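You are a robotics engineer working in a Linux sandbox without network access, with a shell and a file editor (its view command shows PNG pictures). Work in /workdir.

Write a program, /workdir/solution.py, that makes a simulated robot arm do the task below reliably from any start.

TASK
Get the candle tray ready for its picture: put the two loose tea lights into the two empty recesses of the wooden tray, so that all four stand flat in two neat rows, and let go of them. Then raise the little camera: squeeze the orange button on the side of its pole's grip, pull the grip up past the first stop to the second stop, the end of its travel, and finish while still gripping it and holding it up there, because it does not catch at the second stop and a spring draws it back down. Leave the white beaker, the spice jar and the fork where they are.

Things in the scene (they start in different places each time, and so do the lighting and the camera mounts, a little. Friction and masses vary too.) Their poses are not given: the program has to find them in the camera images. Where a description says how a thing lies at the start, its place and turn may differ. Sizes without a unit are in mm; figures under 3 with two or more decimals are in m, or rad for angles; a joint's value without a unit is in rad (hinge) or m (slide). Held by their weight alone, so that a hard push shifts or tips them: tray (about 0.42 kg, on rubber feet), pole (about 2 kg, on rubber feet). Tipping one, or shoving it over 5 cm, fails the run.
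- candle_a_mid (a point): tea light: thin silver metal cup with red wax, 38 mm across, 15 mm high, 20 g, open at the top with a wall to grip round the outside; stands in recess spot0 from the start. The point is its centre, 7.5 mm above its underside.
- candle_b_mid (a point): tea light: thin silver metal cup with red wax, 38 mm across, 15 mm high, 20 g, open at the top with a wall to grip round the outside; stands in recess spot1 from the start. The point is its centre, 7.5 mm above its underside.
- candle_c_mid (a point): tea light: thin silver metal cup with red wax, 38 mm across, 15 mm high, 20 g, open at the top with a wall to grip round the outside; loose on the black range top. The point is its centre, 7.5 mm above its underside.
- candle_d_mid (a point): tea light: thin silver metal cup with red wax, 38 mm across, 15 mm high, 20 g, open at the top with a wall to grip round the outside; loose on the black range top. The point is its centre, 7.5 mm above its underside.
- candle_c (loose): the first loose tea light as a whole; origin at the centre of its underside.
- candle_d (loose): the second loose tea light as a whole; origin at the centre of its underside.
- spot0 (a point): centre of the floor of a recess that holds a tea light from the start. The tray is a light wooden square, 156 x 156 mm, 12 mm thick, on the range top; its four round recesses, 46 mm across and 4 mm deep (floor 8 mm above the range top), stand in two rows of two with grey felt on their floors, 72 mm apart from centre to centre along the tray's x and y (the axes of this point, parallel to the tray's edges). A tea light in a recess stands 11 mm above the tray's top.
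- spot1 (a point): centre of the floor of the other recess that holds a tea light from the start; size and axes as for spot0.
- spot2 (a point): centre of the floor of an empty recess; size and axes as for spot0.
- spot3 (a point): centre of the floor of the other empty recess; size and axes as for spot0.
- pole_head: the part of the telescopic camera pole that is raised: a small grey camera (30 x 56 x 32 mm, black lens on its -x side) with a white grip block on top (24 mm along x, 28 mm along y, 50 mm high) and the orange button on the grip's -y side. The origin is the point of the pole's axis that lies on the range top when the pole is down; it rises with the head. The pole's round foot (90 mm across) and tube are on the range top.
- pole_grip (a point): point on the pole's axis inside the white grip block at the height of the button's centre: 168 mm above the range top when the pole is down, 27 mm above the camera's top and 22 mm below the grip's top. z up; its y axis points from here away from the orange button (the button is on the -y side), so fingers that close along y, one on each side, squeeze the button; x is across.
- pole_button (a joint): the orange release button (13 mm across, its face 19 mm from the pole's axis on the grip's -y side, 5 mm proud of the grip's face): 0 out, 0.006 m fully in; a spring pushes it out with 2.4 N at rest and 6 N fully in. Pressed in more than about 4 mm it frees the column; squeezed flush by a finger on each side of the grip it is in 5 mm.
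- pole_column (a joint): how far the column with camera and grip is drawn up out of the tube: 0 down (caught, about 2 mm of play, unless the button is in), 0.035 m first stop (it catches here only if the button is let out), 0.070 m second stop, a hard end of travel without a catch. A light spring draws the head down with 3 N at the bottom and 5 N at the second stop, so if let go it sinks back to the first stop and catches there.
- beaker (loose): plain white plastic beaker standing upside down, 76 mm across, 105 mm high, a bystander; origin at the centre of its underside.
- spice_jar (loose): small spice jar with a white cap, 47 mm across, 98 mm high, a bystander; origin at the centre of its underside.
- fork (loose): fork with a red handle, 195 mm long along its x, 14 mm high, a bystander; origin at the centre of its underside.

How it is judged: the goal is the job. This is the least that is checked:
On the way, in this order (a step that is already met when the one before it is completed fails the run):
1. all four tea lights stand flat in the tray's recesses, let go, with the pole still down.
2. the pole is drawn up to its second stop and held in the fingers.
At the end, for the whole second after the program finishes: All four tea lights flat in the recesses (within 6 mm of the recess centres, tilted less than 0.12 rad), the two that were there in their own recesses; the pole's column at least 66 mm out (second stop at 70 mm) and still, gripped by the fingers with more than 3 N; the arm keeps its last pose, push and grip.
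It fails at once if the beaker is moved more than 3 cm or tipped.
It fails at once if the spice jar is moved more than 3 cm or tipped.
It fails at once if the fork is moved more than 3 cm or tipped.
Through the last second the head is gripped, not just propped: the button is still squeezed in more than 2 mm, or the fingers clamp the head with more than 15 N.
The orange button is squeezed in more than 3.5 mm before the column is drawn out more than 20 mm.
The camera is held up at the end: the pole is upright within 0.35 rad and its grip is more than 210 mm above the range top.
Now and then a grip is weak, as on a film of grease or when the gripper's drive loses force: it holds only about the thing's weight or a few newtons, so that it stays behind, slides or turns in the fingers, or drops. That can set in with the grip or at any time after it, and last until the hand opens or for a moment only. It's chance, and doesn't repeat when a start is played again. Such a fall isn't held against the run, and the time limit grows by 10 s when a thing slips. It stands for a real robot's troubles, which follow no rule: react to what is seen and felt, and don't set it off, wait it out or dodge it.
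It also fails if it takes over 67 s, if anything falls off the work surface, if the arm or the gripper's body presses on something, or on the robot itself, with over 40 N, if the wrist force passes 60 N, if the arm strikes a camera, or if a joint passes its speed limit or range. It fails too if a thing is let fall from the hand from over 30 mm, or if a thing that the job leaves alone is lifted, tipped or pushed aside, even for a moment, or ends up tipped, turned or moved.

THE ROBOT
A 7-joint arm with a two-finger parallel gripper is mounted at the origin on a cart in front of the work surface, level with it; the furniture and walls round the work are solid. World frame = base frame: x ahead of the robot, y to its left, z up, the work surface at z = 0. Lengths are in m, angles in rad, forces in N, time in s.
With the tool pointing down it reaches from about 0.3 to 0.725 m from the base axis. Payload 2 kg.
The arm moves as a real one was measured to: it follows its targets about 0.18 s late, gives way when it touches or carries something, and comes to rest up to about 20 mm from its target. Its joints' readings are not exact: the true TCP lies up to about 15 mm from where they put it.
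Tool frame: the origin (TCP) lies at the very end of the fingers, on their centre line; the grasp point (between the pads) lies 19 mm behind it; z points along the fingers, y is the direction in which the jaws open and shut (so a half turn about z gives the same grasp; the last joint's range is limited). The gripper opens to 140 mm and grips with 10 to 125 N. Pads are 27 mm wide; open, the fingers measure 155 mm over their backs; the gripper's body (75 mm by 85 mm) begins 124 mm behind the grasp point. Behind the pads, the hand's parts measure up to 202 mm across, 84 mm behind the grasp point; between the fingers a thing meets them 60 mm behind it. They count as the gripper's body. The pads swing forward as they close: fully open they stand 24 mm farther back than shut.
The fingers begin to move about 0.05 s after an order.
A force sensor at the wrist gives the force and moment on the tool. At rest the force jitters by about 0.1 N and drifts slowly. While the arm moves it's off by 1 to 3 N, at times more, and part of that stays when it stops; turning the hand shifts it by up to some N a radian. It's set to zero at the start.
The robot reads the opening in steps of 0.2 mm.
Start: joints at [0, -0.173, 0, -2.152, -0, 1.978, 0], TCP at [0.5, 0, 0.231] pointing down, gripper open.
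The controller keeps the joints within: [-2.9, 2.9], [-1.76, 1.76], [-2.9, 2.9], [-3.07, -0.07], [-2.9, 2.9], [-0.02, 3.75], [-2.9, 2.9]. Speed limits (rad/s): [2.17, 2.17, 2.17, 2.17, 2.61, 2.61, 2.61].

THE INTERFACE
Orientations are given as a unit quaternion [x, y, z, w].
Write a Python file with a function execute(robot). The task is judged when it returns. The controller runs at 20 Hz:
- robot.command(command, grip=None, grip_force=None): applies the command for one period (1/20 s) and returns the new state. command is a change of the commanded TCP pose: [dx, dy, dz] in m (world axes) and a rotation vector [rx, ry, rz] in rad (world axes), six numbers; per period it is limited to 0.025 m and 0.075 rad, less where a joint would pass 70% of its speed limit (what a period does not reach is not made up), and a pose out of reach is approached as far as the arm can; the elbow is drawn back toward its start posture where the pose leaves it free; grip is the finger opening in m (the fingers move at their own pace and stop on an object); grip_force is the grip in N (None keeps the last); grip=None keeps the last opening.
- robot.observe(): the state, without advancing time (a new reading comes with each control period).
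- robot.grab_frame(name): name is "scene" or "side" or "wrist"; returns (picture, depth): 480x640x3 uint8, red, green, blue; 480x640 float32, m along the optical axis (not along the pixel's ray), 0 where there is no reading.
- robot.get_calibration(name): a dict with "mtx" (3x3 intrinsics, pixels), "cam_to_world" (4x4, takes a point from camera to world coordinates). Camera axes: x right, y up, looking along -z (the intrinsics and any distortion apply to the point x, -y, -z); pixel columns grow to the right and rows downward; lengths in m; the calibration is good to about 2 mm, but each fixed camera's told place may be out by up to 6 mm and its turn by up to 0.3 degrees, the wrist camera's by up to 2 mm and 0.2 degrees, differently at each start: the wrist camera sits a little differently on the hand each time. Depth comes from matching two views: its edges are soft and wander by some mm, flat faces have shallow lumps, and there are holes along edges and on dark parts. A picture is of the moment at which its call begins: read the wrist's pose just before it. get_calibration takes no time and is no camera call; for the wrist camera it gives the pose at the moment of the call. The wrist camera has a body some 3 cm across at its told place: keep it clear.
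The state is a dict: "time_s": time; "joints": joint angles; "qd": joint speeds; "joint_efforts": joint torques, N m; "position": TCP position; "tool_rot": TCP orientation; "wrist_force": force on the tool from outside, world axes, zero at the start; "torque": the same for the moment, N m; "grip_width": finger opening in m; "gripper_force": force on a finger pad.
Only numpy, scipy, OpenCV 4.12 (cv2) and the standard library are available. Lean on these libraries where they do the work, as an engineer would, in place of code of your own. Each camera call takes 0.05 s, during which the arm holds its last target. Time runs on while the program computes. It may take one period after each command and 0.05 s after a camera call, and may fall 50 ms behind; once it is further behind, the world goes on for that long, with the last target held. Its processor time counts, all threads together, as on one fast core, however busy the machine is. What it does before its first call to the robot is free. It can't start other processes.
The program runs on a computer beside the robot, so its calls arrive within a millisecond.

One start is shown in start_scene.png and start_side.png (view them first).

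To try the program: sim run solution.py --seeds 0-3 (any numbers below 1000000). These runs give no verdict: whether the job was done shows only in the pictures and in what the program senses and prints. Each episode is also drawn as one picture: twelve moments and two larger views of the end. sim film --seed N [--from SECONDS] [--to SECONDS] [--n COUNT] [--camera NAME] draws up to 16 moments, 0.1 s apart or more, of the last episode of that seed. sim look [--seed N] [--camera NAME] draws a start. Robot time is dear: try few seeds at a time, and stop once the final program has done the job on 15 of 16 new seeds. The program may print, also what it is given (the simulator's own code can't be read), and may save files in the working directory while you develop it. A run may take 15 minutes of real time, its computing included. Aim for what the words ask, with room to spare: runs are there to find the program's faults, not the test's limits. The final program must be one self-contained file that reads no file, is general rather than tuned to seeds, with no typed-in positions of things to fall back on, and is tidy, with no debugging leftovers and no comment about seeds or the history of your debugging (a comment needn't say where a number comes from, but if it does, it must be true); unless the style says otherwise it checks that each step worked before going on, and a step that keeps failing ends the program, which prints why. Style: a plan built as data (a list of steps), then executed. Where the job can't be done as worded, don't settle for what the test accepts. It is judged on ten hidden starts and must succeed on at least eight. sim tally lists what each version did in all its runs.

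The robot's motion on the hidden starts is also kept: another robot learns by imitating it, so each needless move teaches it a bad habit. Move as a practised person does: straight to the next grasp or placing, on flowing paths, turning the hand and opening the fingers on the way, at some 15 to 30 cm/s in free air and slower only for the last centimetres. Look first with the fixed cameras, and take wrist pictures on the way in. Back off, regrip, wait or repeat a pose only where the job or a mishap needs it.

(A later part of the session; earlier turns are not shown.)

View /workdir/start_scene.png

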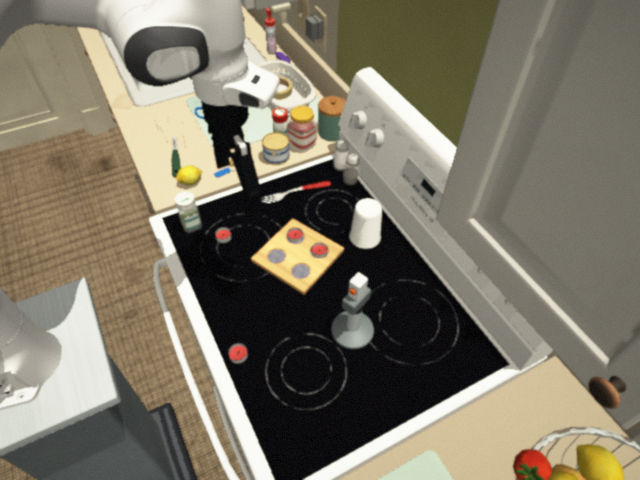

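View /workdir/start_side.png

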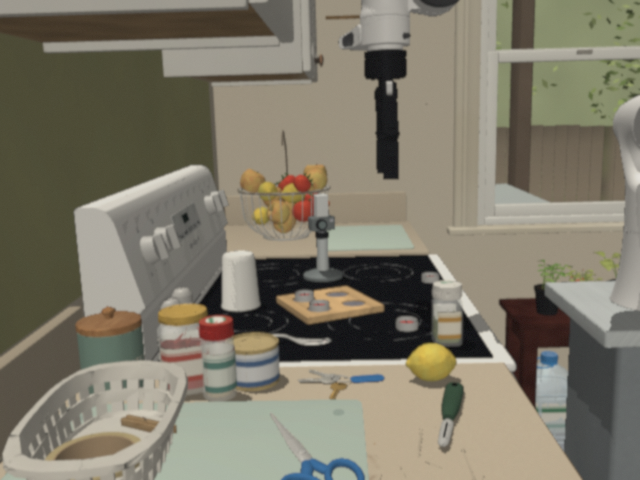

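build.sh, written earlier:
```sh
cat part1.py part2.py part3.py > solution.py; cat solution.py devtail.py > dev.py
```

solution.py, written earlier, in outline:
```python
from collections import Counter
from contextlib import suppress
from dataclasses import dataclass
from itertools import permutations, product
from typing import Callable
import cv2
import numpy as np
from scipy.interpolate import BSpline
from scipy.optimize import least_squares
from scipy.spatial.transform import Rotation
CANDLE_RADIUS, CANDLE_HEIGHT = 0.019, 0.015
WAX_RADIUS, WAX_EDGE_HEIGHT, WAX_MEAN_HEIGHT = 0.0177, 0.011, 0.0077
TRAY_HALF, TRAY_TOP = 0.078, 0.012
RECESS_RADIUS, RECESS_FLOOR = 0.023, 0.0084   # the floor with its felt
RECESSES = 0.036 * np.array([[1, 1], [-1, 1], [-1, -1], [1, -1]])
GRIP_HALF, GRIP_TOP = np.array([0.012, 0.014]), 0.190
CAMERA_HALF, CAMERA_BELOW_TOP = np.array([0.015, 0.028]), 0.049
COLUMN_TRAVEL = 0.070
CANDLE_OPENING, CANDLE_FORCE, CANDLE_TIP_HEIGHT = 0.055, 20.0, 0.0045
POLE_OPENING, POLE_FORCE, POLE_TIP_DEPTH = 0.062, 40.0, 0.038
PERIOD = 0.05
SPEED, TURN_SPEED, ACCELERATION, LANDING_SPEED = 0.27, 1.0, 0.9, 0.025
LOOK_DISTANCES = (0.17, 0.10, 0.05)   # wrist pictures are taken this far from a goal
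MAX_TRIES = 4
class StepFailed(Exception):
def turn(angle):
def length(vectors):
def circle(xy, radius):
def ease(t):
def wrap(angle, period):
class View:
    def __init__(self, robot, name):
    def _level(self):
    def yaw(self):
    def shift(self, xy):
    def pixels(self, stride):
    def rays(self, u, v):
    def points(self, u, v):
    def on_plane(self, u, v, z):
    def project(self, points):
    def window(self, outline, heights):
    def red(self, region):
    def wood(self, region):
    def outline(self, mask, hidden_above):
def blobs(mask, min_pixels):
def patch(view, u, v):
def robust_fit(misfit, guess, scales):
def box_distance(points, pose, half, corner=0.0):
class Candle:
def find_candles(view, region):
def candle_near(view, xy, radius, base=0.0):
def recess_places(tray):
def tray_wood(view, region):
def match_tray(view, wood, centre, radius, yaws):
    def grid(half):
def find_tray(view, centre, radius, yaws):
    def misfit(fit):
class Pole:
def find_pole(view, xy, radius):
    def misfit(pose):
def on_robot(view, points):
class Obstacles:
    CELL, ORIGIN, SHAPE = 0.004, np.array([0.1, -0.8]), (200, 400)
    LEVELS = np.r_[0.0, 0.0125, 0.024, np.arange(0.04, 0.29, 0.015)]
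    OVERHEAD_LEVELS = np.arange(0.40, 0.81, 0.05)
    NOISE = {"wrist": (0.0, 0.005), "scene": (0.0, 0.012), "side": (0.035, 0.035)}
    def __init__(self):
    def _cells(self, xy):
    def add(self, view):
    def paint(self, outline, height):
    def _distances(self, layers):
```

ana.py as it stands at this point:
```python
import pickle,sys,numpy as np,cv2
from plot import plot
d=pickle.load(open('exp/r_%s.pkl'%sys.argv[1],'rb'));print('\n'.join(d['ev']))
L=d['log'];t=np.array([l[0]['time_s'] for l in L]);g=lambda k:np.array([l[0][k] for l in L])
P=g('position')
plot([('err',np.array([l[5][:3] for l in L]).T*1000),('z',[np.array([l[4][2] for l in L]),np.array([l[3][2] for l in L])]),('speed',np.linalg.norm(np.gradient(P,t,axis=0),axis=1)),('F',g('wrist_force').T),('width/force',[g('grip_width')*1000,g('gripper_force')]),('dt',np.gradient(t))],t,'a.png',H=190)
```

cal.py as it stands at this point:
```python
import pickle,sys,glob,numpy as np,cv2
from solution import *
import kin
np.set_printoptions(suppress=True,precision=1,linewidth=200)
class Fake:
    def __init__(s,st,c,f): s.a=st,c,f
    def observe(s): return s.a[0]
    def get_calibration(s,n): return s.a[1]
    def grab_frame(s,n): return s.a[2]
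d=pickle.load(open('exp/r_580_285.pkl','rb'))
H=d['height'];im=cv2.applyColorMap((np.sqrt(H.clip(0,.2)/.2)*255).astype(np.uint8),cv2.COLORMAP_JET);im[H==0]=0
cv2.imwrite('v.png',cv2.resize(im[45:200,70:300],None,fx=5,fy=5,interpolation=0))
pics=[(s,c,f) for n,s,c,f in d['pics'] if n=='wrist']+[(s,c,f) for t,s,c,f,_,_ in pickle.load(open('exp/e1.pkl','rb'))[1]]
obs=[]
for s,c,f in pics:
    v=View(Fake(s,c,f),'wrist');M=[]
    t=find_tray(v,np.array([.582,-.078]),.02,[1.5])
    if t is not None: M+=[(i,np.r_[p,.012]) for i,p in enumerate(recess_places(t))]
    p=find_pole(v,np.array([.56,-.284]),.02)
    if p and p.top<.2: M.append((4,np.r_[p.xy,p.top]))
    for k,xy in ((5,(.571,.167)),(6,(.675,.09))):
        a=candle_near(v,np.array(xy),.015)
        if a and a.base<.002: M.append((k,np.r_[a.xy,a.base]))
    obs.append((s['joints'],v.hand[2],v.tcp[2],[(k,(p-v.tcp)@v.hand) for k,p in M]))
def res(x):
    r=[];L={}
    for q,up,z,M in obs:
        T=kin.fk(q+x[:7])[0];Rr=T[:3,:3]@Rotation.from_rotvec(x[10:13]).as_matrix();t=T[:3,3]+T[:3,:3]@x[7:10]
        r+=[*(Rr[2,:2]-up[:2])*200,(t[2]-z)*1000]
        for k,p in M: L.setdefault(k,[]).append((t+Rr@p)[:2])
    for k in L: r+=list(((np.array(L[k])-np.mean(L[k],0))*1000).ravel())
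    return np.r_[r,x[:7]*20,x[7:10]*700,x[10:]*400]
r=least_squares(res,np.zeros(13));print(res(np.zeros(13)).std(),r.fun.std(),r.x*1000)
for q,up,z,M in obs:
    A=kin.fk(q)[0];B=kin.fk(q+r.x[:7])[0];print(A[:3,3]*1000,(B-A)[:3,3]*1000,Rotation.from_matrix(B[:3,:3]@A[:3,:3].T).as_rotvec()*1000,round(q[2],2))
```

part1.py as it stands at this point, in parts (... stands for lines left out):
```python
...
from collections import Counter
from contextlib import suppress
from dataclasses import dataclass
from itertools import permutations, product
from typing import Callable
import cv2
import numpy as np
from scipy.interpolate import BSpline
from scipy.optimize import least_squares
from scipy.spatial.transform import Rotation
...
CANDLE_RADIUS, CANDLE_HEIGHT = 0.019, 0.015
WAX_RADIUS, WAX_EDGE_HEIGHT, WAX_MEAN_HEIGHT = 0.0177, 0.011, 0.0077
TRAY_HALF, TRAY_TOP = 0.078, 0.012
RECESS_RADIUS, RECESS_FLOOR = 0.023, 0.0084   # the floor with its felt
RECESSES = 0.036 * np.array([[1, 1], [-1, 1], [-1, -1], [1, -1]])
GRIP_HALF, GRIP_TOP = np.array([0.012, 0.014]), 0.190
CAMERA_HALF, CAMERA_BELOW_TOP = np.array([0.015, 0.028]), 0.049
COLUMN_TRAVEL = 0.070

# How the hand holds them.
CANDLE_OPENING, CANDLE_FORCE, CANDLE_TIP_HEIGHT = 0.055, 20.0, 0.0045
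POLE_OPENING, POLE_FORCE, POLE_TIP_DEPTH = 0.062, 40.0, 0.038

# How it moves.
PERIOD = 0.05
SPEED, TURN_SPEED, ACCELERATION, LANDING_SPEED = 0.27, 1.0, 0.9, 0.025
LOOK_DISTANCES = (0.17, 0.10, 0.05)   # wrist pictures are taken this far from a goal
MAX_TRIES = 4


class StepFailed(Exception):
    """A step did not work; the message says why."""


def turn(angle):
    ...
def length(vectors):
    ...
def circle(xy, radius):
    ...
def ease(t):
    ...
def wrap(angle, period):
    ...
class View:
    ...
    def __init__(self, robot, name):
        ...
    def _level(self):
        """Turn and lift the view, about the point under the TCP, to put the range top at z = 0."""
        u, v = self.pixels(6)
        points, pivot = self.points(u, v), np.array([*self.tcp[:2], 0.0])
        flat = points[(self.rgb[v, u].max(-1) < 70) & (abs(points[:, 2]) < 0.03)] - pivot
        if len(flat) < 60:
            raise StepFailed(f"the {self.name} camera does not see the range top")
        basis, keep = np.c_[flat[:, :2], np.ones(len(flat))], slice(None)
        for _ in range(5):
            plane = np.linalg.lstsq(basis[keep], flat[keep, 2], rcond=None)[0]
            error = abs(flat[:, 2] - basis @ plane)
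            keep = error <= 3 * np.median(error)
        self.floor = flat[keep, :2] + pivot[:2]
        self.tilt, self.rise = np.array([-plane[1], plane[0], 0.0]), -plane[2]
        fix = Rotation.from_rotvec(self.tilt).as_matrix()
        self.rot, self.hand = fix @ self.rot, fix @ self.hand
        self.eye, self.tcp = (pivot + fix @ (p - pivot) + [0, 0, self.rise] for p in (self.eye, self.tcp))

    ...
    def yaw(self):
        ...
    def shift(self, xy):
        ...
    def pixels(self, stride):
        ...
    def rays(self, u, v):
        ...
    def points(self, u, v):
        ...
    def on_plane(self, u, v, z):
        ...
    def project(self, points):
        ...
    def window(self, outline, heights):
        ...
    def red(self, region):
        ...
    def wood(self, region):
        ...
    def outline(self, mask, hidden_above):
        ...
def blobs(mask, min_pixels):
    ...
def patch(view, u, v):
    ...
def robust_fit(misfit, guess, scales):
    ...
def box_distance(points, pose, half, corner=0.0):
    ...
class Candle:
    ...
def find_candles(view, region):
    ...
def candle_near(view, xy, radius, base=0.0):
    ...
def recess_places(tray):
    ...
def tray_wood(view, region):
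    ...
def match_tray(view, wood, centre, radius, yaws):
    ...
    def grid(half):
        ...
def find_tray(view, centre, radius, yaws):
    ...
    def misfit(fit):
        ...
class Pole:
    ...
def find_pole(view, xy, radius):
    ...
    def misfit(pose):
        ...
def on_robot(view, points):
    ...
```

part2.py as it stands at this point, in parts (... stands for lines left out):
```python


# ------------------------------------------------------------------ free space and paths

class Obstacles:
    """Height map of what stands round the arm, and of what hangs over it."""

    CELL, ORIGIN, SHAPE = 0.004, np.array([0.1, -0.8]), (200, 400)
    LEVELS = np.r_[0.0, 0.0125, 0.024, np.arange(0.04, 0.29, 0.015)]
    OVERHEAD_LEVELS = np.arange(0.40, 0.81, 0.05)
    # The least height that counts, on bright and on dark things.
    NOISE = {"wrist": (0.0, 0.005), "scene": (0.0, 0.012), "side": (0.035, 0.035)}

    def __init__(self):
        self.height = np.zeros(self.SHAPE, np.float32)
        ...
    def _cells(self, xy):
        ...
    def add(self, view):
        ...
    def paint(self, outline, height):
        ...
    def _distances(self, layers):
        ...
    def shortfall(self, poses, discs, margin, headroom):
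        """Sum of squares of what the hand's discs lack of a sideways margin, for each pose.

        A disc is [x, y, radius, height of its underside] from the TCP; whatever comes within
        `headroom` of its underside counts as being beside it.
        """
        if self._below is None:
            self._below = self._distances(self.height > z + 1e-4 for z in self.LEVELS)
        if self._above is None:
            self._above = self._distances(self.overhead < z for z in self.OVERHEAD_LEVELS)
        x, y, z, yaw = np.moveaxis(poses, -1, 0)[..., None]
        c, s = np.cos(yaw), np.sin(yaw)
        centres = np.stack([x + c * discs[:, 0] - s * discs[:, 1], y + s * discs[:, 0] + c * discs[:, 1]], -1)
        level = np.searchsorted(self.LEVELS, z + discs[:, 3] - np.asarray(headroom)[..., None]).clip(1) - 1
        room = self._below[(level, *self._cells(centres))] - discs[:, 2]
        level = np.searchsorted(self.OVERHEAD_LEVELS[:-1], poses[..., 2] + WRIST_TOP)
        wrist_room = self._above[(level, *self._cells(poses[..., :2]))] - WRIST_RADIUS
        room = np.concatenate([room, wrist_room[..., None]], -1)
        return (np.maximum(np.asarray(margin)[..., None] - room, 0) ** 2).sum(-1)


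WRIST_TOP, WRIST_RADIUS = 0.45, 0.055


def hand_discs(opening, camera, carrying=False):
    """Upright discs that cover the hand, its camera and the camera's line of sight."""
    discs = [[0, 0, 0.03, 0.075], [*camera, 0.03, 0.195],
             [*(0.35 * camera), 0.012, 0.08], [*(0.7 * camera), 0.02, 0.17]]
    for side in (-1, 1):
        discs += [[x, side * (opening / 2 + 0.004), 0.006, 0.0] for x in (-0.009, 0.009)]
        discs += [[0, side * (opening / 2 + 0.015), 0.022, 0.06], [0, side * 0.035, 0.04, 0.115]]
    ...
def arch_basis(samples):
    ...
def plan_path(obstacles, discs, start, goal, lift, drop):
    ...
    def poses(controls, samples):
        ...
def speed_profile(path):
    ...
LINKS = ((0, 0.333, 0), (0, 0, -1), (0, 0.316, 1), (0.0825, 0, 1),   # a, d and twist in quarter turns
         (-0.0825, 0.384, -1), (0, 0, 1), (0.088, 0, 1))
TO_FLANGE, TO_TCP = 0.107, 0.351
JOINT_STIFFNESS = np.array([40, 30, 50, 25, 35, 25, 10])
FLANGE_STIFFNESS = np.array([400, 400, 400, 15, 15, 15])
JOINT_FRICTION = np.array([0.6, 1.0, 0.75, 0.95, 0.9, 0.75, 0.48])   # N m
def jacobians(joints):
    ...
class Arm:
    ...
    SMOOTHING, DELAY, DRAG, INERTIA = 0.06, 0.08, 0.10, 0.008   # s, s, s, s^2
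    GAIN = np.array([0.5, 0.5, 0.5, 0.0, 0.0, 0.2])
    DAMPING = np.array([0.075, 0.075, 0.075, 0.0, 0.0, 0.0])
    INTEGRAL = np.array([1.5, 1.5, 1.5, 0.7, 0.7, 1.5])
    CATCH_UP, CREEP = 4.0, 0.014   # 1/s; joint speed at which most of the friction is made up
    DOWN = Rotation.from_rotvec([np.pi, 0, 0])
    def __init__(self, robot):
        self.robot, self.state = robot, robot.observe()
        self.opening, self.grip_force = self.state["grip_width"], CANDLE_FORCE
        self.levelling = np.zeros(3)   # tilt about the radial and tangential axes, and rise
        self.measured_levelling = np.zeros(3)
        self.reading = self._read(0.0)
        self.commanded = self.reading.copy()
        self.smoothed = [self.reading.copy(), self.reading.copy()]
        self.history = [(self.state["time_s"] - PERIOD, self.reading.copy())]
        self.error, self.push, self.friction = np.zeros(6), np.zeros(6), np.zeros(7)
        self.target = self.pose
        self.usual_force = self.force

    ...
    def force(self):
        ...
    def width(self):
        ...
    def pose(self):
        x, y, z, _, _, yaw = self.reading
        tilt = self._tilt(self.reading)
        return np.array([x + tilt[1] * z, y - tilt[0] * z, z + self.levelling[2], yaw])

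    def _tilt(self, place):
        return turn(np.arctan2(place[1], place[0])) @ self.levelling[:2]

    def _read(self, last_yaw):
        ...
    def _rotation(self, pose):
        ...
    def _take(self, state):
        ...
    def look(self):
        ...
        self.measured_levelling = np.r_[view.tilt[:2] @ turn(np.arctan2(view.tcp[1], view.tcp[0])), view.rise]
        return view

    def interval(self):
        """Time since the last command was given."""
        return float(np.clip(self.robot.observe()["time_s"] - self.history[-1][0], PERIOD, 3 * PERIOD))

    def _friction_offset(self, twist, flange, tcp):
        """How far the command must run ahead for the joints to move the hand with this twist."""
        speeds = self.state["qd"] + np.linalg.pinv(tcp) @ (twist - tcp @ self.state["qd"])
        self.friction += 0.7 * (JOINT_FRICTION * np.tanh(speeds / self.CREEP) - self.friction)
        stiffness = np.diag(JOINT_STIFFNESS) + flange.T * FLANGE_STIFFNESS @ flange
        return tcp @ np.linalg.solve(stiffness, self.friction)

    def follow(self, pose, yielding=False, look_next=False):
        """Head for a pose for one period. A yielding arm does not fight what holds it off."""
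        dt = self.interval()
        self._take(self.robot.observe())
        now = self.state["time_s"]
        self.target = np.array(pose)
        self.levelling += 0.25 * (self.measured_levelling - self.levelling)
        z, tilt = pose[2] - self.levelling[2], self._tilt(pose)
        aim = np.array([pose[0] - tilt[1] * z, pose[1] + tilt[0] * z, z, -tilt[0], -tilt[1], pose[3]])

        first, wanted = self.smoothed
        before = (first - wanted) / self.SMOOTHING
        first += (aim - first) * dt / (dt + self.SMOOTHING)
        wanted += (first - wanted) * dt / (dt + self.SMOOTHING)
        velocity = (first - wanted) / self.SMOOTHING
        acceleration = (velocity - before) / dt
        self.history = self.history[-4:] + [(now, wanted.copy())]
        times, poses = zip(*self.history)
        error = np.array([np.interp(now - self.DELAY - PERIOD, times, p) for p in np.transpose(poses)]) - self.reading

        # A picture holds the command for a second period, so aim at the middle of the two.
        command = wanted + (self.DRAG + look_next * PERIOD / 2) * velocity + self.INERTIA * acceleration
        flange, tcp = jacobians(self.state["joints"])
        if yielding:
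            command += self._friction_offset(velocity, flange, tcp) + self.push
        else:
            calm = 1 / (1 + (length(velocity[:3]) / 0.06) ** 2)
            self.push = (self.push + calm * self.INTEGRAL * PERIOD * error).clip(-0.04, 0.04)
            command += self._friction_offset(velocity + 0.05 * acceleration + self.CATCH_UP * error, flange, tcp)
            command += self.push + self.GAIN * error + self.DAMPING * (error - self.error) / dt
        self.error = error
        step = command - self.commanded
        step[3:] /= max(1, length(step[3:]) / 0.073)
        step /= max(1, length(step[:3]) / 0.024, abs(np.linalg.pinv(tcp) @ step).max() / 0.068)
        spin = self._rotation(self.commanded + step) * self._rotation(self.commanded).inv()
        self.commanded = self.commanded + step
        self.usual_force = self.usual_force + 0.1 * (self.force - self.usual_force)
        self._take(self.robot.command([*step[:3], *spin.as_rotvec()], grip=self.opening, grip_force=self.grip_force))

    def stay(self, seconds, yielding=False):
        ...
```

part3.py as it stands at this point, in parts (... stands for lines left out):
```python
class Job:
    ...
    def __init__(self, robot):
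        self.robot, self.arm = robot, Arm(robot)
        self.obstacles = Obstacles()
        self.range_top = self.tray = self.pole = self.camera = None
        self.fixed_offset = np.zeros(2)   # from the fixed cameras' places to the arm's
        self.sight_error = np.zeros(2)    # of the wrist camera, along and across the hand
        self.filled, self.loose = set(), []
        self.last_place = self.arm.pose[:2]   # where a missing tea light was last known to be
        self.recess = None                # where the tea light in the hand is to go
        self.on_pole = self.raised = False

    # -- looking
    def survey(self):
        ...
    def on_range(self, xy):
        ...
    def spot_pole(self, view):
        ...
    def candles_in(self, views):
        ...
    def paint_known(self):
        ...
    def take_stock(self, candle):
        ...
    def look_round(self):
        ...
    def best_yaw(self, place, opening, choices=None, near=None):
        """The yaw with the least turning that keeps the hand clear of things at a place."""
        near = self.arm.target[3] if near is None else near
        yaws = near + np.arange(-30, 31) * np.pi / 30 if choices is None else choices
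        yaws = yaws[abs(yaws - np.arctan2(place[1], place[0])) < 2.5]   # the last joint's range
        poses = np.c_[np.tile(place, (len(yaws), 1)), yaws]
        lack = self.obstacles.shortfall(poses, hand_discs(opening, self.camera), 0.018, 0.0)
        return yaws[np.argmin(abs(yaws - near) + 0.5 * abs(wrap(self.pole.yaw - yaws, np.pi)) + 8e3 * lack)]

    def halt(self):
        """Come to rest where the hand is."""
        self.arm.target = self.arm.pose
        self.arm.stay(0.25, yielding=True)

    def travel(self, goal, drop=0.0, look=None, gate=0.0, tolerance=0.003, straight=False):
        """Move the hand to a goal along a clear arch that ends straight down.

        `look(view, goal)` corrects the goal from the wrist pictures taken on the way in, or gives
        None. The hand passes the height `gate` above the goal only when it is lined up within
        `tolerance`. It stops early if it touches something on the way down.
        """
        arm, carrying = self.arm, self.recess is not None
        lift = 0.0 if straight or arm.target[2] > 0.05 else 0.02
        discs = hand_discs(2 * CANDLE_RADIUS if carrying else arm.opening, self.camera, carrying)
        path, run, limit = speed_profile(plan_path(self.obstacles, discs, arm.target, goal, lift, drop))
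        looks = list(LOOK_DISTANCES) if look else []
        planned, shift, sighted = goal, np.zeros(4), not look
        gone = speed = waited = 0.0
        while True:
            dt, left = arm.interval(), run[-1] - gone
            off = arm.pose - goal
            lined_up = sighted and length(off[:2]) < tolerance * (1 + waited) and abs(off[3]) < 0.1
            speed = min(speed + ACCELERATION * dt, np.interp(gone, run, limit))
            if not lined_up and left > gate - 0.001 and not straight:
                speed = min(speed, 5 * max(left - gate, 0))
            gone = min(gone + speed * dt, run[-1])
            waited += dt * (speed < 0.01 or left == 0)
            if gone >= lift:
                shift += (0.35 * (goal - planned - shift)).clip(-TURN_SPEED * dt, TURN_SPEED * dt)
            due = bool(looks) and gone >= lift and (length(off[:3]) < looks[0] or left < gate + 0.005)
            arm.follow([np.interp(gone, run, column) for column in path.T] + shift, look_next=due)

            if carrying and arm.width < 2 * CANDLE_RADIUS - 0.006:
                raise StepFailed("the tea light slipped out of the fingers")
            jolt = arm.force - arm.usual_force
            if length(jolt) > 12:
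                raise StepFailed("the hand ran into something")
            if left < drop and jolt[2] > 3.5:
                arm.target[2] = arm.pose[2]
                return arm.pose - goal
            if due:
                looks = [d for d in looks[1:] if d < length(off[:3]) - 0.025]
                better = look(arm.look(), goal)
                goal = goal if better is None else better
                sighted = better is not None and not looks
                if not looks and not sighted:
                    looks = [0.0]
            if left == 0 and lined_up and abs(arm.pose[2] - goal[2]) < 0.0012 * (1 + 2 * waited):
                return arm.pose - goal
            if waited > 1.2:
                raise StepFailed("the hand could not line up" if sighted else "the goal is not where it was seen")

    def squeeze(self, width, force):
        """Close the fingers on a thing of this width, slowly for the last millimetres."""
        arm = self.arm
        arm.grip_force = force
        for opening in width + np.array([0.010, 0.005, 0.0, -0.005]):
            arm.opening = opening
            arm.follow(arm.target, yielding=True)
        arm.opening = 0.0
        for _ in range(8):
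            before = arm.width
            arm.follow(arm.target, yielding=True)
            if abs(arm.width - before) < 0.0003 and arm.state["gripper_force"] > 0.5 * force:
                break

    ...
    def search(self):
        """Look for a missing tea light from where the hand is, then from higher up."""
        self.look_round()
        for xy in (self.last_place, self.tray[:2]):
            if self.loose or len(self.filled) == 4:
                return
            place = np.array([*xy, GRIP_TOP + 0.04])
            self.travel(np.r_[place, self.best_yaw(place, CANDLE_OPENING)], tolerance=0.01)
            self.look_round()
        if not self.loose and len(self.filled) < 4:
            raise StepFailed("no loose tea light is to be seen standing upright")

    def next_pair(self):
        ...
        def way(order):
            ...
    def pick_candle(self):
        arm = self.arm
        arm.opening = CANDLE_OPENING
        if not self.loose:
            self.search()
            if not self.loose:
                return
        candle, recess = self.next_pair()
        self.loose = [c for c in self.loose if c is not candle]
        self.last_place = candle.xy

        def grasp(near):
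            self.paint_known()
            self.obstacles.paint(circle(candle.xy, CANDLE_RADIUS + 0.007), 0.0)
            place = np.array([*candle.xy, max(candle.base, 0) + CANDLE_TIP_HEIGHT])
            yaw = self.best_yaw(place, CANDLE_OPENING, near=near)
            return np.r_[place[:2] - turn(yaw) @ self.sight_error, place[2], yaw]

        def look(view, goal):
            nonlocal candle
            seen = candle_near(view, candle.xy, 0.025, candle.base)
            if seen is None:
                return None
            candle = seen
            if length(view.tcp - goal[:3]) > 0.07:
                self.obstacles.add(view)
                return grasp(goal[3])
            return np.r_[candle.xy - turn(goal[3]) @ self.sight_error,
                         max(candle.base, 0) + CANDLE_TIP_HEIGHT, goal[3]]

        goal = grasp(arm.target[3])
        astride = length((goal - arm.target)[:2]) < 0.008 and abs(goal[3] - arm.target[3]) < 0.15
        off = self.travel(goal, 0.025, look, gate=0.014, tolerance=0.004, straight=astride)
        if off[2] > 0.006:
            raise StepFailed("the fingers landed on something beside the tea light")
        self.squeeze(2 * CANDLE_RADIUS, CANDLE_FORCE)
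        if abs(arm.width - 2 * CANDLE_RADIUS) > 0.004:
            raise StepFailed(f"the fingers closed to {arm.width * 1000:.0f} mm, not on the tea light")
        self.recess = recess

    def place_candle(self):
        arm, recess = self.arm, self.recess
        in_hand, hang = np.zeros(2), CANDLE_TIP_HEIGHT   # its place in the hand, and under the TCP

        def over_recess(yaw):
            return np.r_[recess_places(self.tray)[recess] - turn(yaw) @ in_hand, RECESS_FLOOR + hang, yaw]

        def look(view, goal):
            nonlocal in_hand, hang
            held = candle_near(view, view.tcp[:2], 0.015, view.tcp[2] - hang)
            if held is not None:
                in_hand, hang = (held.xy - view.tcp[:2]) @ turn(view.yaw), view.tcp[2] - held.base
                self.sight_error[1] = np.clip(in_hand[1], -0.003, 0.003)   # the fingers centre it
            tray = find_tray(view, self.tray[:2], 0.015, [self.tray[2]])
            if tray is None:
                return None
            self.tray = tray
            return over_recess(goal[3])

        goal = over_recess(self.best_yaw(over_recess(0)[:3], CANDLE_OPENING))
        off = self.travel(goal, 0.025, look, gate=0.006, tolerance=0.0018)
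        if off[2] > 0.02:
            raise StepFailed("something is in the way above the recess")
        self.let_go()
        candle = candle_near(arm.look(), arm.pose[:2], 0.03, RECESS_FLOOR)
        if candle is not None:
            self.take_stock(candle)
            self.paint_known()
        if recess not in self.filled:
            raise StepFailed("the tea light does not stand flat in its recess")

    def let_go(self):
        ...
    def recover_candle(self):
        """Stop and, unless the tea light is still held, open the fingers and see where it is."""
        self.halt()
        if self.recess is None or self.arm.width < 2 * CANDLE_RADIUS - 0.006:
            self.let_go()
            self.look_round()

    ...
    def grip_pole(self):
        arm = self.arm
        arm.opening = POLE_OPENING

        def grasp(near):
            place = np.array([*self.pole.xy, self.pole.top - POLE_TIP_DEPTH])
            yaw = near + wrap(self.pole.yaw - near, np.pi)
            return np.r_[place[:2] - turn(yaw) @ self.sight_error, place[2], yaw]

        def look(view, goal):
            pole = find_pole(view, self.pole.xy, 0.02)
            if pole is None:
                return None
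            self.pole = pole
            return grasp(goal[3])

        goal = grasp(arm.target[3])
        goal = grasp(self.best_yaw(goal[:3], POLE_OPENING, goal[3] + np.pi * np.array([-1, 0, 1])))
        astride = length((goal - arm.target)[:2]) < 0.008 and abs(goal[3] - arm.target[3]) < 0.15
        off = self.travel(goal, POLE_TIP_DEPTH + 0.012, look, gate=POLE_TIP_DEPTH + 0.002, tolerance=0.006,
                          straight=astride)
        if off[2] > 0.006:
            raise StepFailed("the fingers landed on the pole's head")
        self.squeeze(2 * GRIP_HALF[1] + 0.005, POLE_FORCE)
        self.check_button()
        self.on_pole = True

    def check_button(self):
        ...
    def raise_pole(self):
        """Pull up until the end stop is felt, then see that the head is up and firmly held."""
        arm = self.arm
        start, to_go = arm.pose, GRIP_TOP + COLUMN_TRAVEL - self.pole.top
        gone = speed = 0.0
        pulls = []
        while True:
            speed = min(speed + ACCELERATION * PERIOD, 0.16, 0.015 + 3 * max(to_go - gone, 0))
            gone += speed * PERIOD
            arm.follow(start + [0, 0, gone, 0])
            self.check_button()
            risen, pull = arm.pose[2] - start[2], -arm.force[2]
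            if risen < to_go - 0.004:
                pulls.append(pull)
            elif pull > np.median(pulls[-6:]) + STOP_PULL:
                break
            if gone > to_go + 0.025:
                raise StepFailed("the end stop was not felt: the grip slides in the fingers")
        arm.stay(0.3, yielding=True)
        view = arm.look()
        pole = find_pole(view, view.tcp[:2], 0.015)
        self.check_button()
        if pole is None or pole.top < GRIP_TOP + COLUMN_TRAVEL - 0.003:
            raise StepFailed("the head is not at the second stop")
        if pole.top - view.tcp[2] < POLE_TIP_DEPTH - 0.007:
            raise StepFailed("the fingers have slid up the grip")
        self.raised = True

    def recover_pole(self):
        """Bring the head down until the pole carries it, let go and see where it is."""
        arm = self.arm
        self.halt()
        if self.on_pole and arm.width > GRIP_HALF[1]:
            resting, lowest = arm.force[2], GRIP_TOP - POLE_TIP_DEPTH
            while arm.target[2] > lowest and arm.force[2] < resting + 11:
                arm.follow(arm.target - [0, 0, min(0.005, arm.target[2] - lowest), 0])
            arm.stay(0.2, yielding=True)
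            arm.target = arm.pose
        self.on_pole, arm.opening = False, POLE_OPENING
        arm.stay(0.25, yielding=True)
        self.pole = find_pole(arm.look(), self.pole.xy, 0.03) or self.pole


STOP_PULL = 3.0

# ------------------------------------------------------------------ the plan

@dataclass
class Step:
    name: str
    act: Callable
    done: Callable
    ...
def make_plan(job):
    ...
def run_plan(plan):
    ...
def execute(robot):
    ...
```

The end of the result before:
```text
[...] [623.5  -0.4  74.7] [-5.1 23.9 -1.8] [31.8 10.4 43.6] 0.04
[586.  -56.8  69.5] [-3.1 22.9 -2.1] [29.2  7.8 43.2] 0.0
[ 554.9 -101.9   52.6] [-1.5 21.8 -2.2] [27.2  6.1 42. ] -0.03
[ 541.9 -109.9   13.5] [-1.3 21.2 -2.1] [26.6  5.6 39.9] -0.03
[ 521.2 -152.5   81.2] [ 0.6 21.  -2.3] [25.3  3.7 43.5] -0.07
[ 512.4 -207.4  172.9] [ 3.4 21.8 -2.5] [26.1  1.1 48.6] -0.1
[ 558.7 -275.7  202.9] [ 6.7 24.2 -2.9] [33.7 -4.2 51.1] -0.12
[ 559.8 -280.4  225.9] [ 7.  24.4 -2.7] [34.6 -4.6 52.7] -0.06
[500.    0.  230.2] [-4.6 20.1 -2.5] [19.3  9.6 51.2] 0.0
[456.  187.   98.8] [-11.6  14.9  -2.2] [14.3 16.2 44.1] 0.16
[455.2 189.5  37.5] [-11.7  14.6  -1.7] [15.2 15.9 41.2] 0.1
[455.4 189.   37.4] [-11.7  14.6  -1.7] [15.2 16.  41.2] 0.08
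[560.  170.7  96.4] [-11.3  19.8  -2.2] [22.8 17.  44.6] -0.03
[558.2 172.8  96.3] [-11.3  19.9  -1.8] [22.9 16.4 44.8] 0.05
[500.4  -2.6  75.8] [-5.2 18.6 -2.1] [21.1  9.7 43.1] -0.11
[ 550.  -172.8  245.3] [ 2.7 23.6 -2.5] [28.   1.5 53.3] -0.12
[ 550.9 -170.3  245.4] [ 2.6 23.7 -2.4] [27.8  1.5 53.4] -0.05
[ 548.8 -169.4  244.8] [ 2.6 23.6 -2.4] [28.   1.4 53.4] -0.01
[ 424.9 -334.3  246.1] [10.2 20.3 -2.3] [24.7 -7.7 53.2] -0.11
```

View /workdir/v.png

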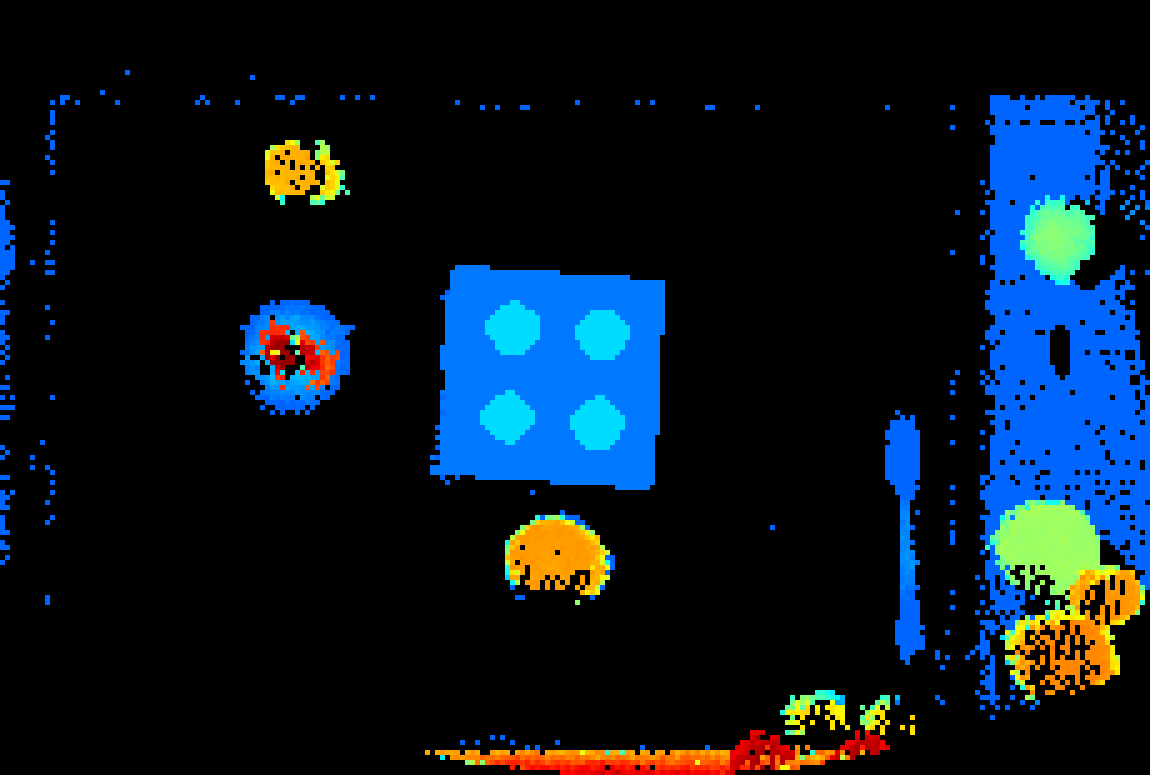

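```bash
cd /workdir; cat > replay.py <<'E'
import pickle,sys,numpy as np,cv2
from solution import *
class Replay:
    def __init__(s,tag): s.d=pickle.load(open('exp/r_%s.pkl'%tag,'rb'));s.i=s.k=0;s.st=s.d['pics'][0][1]
    def observe(s): return s.st
    def get_calibration(s,n): return s.d['pics'][s.k][2]
    def grab_frame(s,n):
        p=s.d['pics'][s.k];s.k+=1;s.st=dict(s.st,time_s=s.st['time_s']+.05);return p[3]
    def command(s,c,**k): s.st=s.d['log'][s.i][0];s.i+=1;return s.st
if __name__=='__main__':
    r=Replay(sys.argv[1]);j=Job(r);T=[];f=Job.best_yaw
    def by(self,place,o,choices=None,near=None):
        y=f(self,place,o,choices,near);H=self.obstacles.height;im=cv2.applyColorMap((np.sqrt(H.clip(0,.2)/.2)*255).astype(np.uint8),cv2.COLORMAP_JET);im[H==0]=0
        a,b=self.obstacles._cells(place[:2]);im=cv2.resize(im[a-40:a+40,b-40:b+40],None,fx=4,fy=4,interpolation=0);cv2.putText(im,'%.2f y%.2f'%(r.st['time_s'],y),(5,15),0,.5,(255,255,255));T.append(im);return y
    Job.best_yaw=by
    try: run_plan(make_plan(j))
    except IndexError: pass
    while len(T)%5: T.append(0*T[0])
    cv2.imwrite('v.png',np.vstack([np.hstack(T[i:i+5]) for i in range(0,len(T),5)]))
E
sed -i 's/^r=least_squares(res,np.zeros(13));print(res(np.zeros(13)).std(),r.fun.std(),r.x\*1000)/r=least_squares(res,np.zeros(13),loss="cauchy",x_scale=.01);print(np.median(abs(res(np.zeros(13)))),np.median(abs(r.fun)),np.sort(abs(r.fun))[-20:],r.x*1000)/' cal.py; python3 cal.py | head -22; python3 replay.py 580_285
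```

View /workdir/v.png

```text
3.0279654262237443 0.270976475708562 [ 4.   4.   4.   4.   4.   4.   4.   4.   4.   4.   4.   4.   4.   4.   4.1  4.1 94.7 94.7 94.8 94.8] [ 94.    0.3   8.2  -2.   29.6  -2.3 -14.2  -1.3   0.7   1.1   3.    0.4  -0. ]
[500.   -0.  230.2] [-5.1 59.1 -1.1] [ 25.6   5.6 104.5] 0.0
[533.4  80.7 130.6] [-14.7  59.9  -1.3] [22.1  9.8 98.5] 0.09
[548.4 122.3  77.6] [-19.3  60.3  -1.2] [20.5 11.3 96. ] 0.11
[564.8 155.6  42.3] [-23.   61.4  -1.1] [19.9 12.3 94.8] 0.11
[567.3 111.7  42.2] [-18.1  62.1  -1.2] [20.6 10.4 94.6] 0.02
[560.   42.4  59.7] [-10.3  62.2  -1.3] [21.5  7.7 95. ] -0.06
[551.3 -21.7  53.5] [-3.1 61.7 -1.3] [21.6  4.9 94.5] -0.12
[547.2 -38.6  14. ] [-1.2 60.8 -1.3] [20.3  4.2 92.6] -0.11
[560.6 -25.2  56.8] [-2.7 62.9 -1.3] [22.2  4.7 94.9] -0.09
[621.3  44.6  69. ] [-10.9  69.4  -1.3] [24.7  7.8 96.9] -0.04
[663.5  82.1  47.1] [-15.4  73.6  -1.3] [25.8  9.7 97. ] 0.0
[623.5  -0.4  74.7] [-6.  70.2 -1.2] [25.4  6.3 97.3] 0.04
[586.  -56.8  69.5] [ 0.6 66.4 -1.2] [24.2  3.8 96.2] 0.0
[ 554.9 -101.9   52.6] [ 5.8 62.9 -1.3] [22.6  2.  94.8] -0.03
[ 541.9 -109.9   13.5] [ 6.7 60.8 -1.2] [20.7  1.8 92.7] -0.03
[ 521.2 -152.5   81.2] [11.9 60.1 -1.3] [22.8 -0.5 95.8] -0.07
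[ 512.4 -207.4  172.9] [18.8 61.2 -1.3] [ 25.7  -3.7 101.3] -0.1
[ 558.7 -275.7  202.9] [26.7 67.1 -1.5] [ 28.6  -7.2 104.8] -0.12
[ 559.8 -280.4  225.9] [27.3 67.7 -1.5] [ 29.4  -7.3 106.5] -0.06
[500.    0.  230.2] [-5.1 59.1 -1.1] [ 25.6   5.6 104.5] 0.0
[456.  187.   98.8] [-25.9  50.   -1.1] [18.  13.1 96.3] 0.16
Done: four tea lights stand in the tray and the camera is held at the second stop.
```

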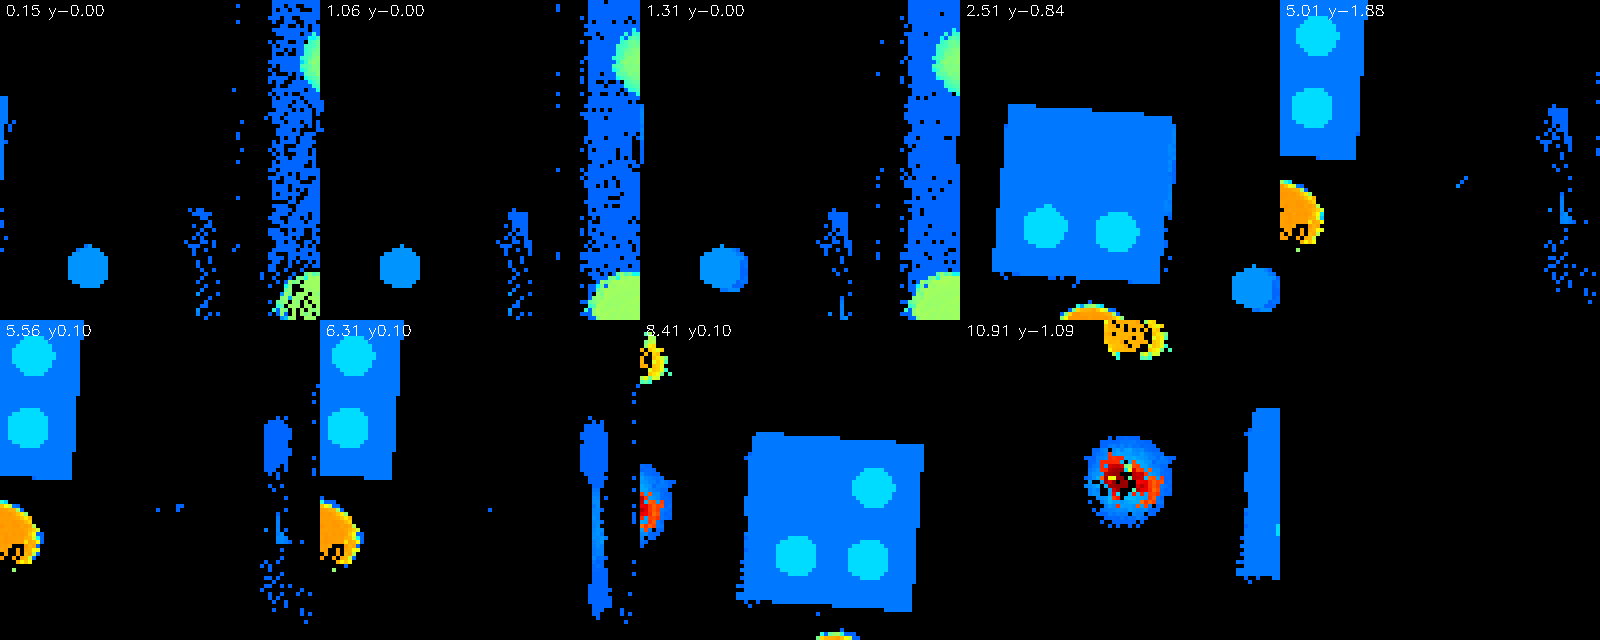

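```bash
cd /workdir; python3 - <<'E'
def sub(s,a,b):
    assert s.count(a)==1,(s.count(a),a);return s.replace(a,b)
s=open('part1.py').read()
s=sub(s,"about the point under the TCP, to put the range top at z = 0","about the TCP, to put the black range top at z = 0")
s=sub(s,"        self.eye, self.tcp = (pivot + fix @ (p - pivot) + [0, 0, self.rise] for p in (self.eye, self.tcp))\n","        self.eye = self.tcp + fix @ (self.eye - self.tcp) + [0, 0, self.rise]\n        self.tcp[2] += self.rise\n")
s=sub(s,"0.27, 1.0, 0.9, 0.025","0.27, 1.25, 0.9, 0.025")
s=sub(s,"LOOK_DISTANCES = (0.17, 0.10, 0.05)   # wrist pictures are taken this far from a goal","LOOK_DISTANCES = (0.14, 0.07, 0.02)   # wrist pictures are taken this far short of a thing")
s=sub(s,"0.062, 40.0, 0.038\n","0.062, 40.0, 0.038\nPOLE_LOAD, STOP_PULL = 7.0, 2.5   # rough pull of the head and its spring; what the end stop adds\n")
s=sub(s,"# How it moves.\n","# The wrist's housing, above the TCP.\nWRIST_TOP, WRIST_RADIUS = 0.45, 0.055\n\n# How the hand moves.\n")
open('part1.py','w').write(s)

s=open('part2.py').read()
s=sub(s,"WRIST_TOP, WRIST_RADIUS = 0.45, 0.055\n\n\n","")
s=sub(s,"np.r_[0.0, 0.0125, 0.024,","np.r_[0.0, 0.0175, 0.027,")
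s=sub(s,'''            self._below = self._distances(self.height > z + 1e-4 for z in self.LEVELS)
''','''            layers = [self.height > z for z in self.LEVELS]
            layers[0] = layers[1] | without_specks(layers[0])
            self._below = self._distances(layers)
''')
s=sub(s,"class Obstacles:",'''def without_specks(mask):
    joined = cv2.morphologyEx(mask.astype(np.uint8), cv2.MORPH_CLOSE, np.ones((3, 3), np.uint8))
    _, labels, stats, _ = cv2.connectedComponentsWithStats(joined)
    return (joined > 0) & (stats[:, cv2.CC_STAT_AREA] >= 10)[labels]


class Obstacles:''')
s=sub(s,'''        x, y, z, _, _, yaw = self.reading
        tilt = self._tilt(self.reading)
        return np.array([x + tilt[1] * z, y - tilt[0] * z, z + self.levelling[2], yaw])

    def _tilt(self, place):
        return turn(np.arctan2(place[1], place[0])) @ self.levelling[:2]
''','''        return self.reading[[0, 1, 2, 5]] + [0, 0, self.levelling[2], 0]
''')
s=sub(s,'''        z, tilt = pose[2] - self.levelling[2], self._tilt(pose)
        aim = np.array([pose[0] - tilt[1] * z, pose[1] + tilt[0] * z, z, -tilt[0], -tilt[1], pose[3]])
''','''        tilt = turn(np.arctan2(pose[1], pose[0])) @ self.levelling[:2]
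        aim = np.array([pose[0], pose[1], pose[2] - self.levelling[2], -tilt[0], -tilt[1], pose[3]])
''')
s=sub(s,'''    def _friction_offset(self, twist, flange, tcp):
        """How far the command must run ahead for the joints to move the hand with this twist."""
''','''    def _effort_offset(self, twist, flange, tcp):
        """How far the command must run ahead to bear the load and move the hand with this twist."""
''')
s=s.replace("self._friction_offset","self._effort_offset").replace("np.linalg.solve(stiffness, self.friction)","np.linalg.solve(stiffness, self.friction + tcp[2] * self.load)")
s=sub(s,"        self.target = self.pose\n","        self.target, self.load = self.pose, 0.0   # the load pulls the hand down\n")
open('part2.py','w').write(s)

s=open('part3.py').read()
s=sub(s,"STOP_PULL = 3.0\n\n","")
s=sub(s,"self.camera), 0.018, 0.0)","self.camera), 0.018, -0.006)")
s=sub(s,"        self.on_pole = self.raised = False\n","        self.on_pole = self.raised = False\n        self.unloaded = 0.0               # upward wrist force read before gripping the pole\n")
a=s.index("    def travel(");b=s.index("    def squeeze(")
s=s[:a]+'''    def lift_toward(self, goal, clear):
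        """How far to go straight up so that the fingertips are at the height `clear` or more."""
        away = goal - self.arm.target
        astride = length(away[:2]) < 0.008 and abs(away[3]) < 0.15 and self.recess is None
        return 0.0 if astride or self.arm.target[2] > clear + 0.02 else max(clear - self.arm.target[2], 0.018)

    def travel(self, goal, lift, drop=0.0, look=None, gate=0.0, tolerance=0.005):
        """Move the hand to a goal along a clear arch; returns how far off it ends.

        `look(view, goal)` corrects the goal from the wrist pictures taken on the way in, or gives
        None. The hand passes the height `gate` above the goal only if it is on course within
        `tolerance`, and stops early if it touches down on something.
        """
        arm, carrying = self.arm, self.recess is not None
        discs = hand_discs(2 * CANDLE_RADIUS if carrying else arm.opening, self.camera, carrying)
        path, run, limit = speed_profile(plan_path(self.obstacles, discs, arm.target, goal, lift, drop))
        looks = [gate + d for d in LOOK_DISTANCES] if look else []
        planned, shift, sighted = goal, np.zeros(4), not look
        gone = speed = waited = touch = 0.0
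        while True:
            dt, left = arm.interval() if gone else PERIOD, run[-1] - gone
            to_shift = goal - planned - shift
            allowed = tolerance * (1 + waited)
            on_course = sighted and length(arm.error[:2] + to_shift[:2]) < allowed and abs(to_shift[3]) < 0.1
            speed = min(speed + ACCELERATION * dt, np.interp(gone, run, limit))
            if not on_course and (left > gate - 0.001 or not sighted):
                speed = min(speed, 8 * max(left - gate, 0))
            gone = min(gone + speed * dt, run[-1])
            waited += dt * (speed < 0.01 or left == 0)
            if gone >= lift:
                shift += (0.4 * to_shift).clip(-0.6 * TURN_SPEED * dt, 0.6 * TURN_SPEED * dt)
            due = bool(looks) and gone >= lift and left < looks[0]
            arm.follow([np.interp(gone, run, column) for column in path.T] + shift, look_next=due)

            if carrying and not self.holds_candle():
                raise StepFailed("the tea light slipped out of the fingers")
            jolt = arm.force - arm.usual_force
            touch = touch + jolt[2] if left < drop and jolt[2] > 3 else 0.0
            if touch > 7:
                arm.target[2] = arm.pose[2]
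                return arm.pose - goal
            if length(jolt) > 12:
                raise StepFailed("the hand ran into something")
            if due:
                looks = [d for d in looks if d < left - 0.02]
                better = look(arm.look(), goal)
                if better is not None:
                    goal, sighted = better, len(looks) <= 1
                elif not looks and not sighted:
                    looks = [gate + 0.005]
            off = arm.pose - goal
            if left == 0 and sighted and length(off[:2]) < allowed and abs(off[2]) < 0.0012 * (1 + 2 * waited):
                return off
            if waited > 1.2:
                raise StepFailed("the hand could not line up" if sighted else "the goal is not where it was seen")

    def holds_candle(self):
        return abs(self.arm.width - 2 * CANDLE_RADIUS) < 0.005

'''+s[b:]
s=sub(s,'''            self.travel(np.r_[place, self.best_yaw(place, CANDLE_OPENING)], tolerance=0.01)
''','''            goal = np.r_[place, self.best_yaw(place, CANDLE_OPENING)]
            self.travel(goal, self.lift_toward(goal, LOW_CLEAR))
''')
s=sub(s,'''        astride = length((goal - arm.target)[:2]) < 0.008 and abs(goal[3] - arm.target[3]) < 0.15
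        off = self.travel(goal, 0.025, look, gate=0.014, tolerance=0.004, straight=astride)
''','''        off = self.travel(goal, self.lift_toward(goal, LOW_CLEAR), 0.03, look, gate=0.012, tolerance=0.004)
''')
s=sub(s,"        if abs(arm.width - 2 * CANDLE_RADIUS) > 0.004:","        if not self.holds_candle():")
s=sub(s,"self.travel(goal, 0.025, look, gate=0.006, tolerance=0.0018)\n        if off[2] > 0.02:","self.travel(goal, self.lift_toward(goal, LOW_CLEAR), 0.025, look, gate=0.005, tolerance=0.002)\n        if off[2] > 0.009:")
s=sub(s,"if self.recess is None or self.arm.width < 2 * CANDLE_RADIUS - 0.006:","if self.recess is None or not self.holds_candle():")
s=sub(s,'''        astride = length((goal - arm.target)[:2]) < 0.008 and abs(goal[3] - arm.target[3]) < 0.15
        off = self.travel(goal, POLE_TIP_DEPTH + 0.012, look, gate=POLE_TIP_DEPTH + 0.002, tolerance=0.006,
                          straight=astride)
''','''        beside = length((goal - arm.target)[:2]) < 0.05
        lift = self.lift_toward(goal, self.pole.top + 0.01 if beside else LOW_CLEAR)
        off = self.travel(goal, lift, POLE_TIP_DEPTH + 0.017, look, gate=POLE_TIP_DEPTH, tolerance=0.006)
''')
s=sub(s,"        self.squeeze(2 * GRIP_HALF[1] + 0.005, POLE_FORCE)\n","        self.unloaded = arm.usual_force[2]\n        self.squeeze(2 * GRIP_HALF[1] + 0.005, POLE_FORCE)\n")
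s=sub(s,'''            gone += speed * PERIOD
            arm.follow(start''','''            gone += speed * PERIOD
            arm.load = min(arm.load + 2, POLE_LOAD)
            arm.follow(start''')
s=sub(s,'''-arm.force[2]
            if risen <''','''self.unloaded - arm.force[2]
            if risen > 0.008 and max([pull, *pulls[-1:]]) < 0.4 * POLE_LOAD:
                raise StepFailed("the head does not come along: the grip slides in the fingers")
            if risen <''')
s=sub(s,"the end stop was not felt: the grip slides in the fingers","the end stop was not felt where it should be")
a=s.index("        self.halt()\n        if self.on_pole");b=s.index("        self.on_pole, arm.opening = False")
s=s[:a]+'''        carried = self.on_pole and arm.width > GRIP_HALF[1] and arm.force[2] < self.unloaded - 2
        arm.load = POLE_LOAD / 2 if carried else 0.0
        self.halt()
        lowest = GRIP_TOP - POLE_TIP_DEPTH
        while carried and arm.target[2] > lowest + 1e-4 and arm.force[2] < self.unloaded + 3:
            arm.follow(arm.target - [0, 0, min(0.005, arm.target[2] - lowest), 0])
        if carried:
            arm.load = 0.0
            arm.stay(0.2, yielding=True)
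            arm.target = arm.pose
'''+s[b:]
open('part3.py','w').write(s)
s=open('part1.py').read()
s=sub(s,"MAX_TRIES = 4","LOW_CLEAR = 0.03                      # height at which the fingertips clear all low things\nMAX_TRIES = 4")
open('part1.py','w').write(s)
E
sh build.sh; OMP_NUM_THREADS=1 python3 ts.py; sim run dev.py --seeds 1-4
```

```text
0 0.32s 0.14s 2  |yaw -0.0 apex 230 |yaw -0.0 apex 66 |yaw -0.0 apex 72 |yaw -0.7 apex 74 |yaw -1.1 apex 234
1 0.33s 0.11s 2  |yaw 0.3 apex 230 |yaw 0.3 apex 74 |yaw 0.3 apex 103 |yaw 0.3 apex 66 |yaw 1.8 apex 233
2 0.34s 0.20s 2  |yaw -0.0 apex 230 |yaw -0.0 apex 66 |yaw -0.0 apex 72 |yaw -0.0 apex 66 |yaw -0.9 apex 234
3 0.33s 0.11s 2  |yaw 0.0 apex 230 |yaw 0.0 apex 66 |yaw -1.0 apex 72 |yaw -1.0 apex 74 |yaw -1.1 apex 234
4 0.31s 0.07s 2  |yaw -0.6 apex 230 |yaw -0.6 apex 74 |yaw -0.6 apex 72 |yaw -0.7 apex 74 |yaw -0.9 apex 232
5 0.19s 0.07s 2  |yaw 0.0 apex 230 |yaw -0.2 apex 66 |yaw -0.2 apex 72 |yaw -0.2 apex 66 |yaw -1.0 apex 232
6 0.21s 0.10s 2  |yaw -0.0 apex 230 |yaw -0.0 apex 66 |yaw -0.0 apex 72 |yaw -0.2 apex 66 |yaw -0.9 apex 232
7 0.24s 0.08s 2  |yaw -0.0 apex 230 |yaw -0.0 apex 66 |yaw -0.0 apex 103 |yaw -0.0 apex 110 |yaw -1.1 apex 234
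8 0.22s 0.09s 2  |yaw -0.5 apex 230 |yaw -0.5 apex 74 |yaw -0.5 apex 72 |yaw -0.5 apex 74 |yaw -0.9 apex 232
9 0.24s 0.08s 2  |yaw 0.0 apex 230 |yaw 0.0 apex 74 |yaw 0.0 apex 72 |yaw -0.2 apex 74 |yaw -0.4 apex 234
10 0.20s 0.08s 2  |yaw 0.0 apex 230 |yaw 0.0 apex 66 |yaw 0.0 apex 72 |yaw 0.1 apex 66 |yaw -1.3 apex 232
11 0.31s 0.09s 2  |yaw 0.0 apex 230 |yaw 0.0 apex 66 |yaw 0.0 apex 72 |yaw 0.0 apex 74 |yaw -1.3 apex 232
12 0.20s 0.09s 2  |yaw -0.0 apex 230 |yaw -0.0 apex 66 |yaw -0.0 apex 72 |yaw 0.1 apex 66 |yaw -1.1 apex 232
13 0.22s 0.07s 2  |yaw 0.0 apex 230 |yaw 0.0 apex 66 |yaw 0.0 apex 72 |yaw 0.0 apex 74 |yaw -0.3 apex 232
seed 1: ran (16.82 s, 0.22 s of it while the program computed)
  peaks (forces smoothed over 0.04 s; joint_speed as a share of its limit): {'wrist_N': 13.35, 'joint_speed': 0.45}
  printed:
    Done: four tea lights stand in the tray and the camera is held at the second stop.
    tag 511_192 end 15.52 sight [ 0.  -1.1]
seed 2: ran (15.8 s, 0.25 s of it while the program computed)
  peaks (forces smoothed over 0.04 s; joint_speed as a share of its limit): {'wrist_N': 11.18, 'joint_speed': 0.48}
  printed:
    Done: four tea lights stand in the tray and the camera is held at the second stop.
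    tag 600_365 end 14.45 sight [0.  0.5]
seed 3: ran (15.62 s, 0.42 s of it while the program computed)
  peaks (forces smoothed over 0.04 s; joint_speed as a share of its limit): {'wrist_N': 12.35, 'joint_speed': 0.34}
  printed:
    Done: four tea lights stand in the tray and the camera is held at the second stop.
    tag 552_253 end 14.26 sight [0.  0.4]
seed 4: ran (15.39 s, 0.19 s of it while the program computed)
  peaks (forces smoothed over 0.04 s; joint_speed as a share of its limit): {'wrist_N': 12.77, 'joint_speed': 0.37}
  printed:
    Done: four tea lights stand in the tray and the camera is held at the second stop.
    tag 502_267 end 14.04 sight [0.  0.3]
seed 1 drawn, picture: /workdir/pics/film_20_1.png
seed 2 drawn, picture: /workdir/pics/film_20_2.png
seed 3 drawn, picture: /workdir/pics/film_20_3.png
seed 4 drawn, picture: /workdir/pics/film_20_4.png
4 run
```

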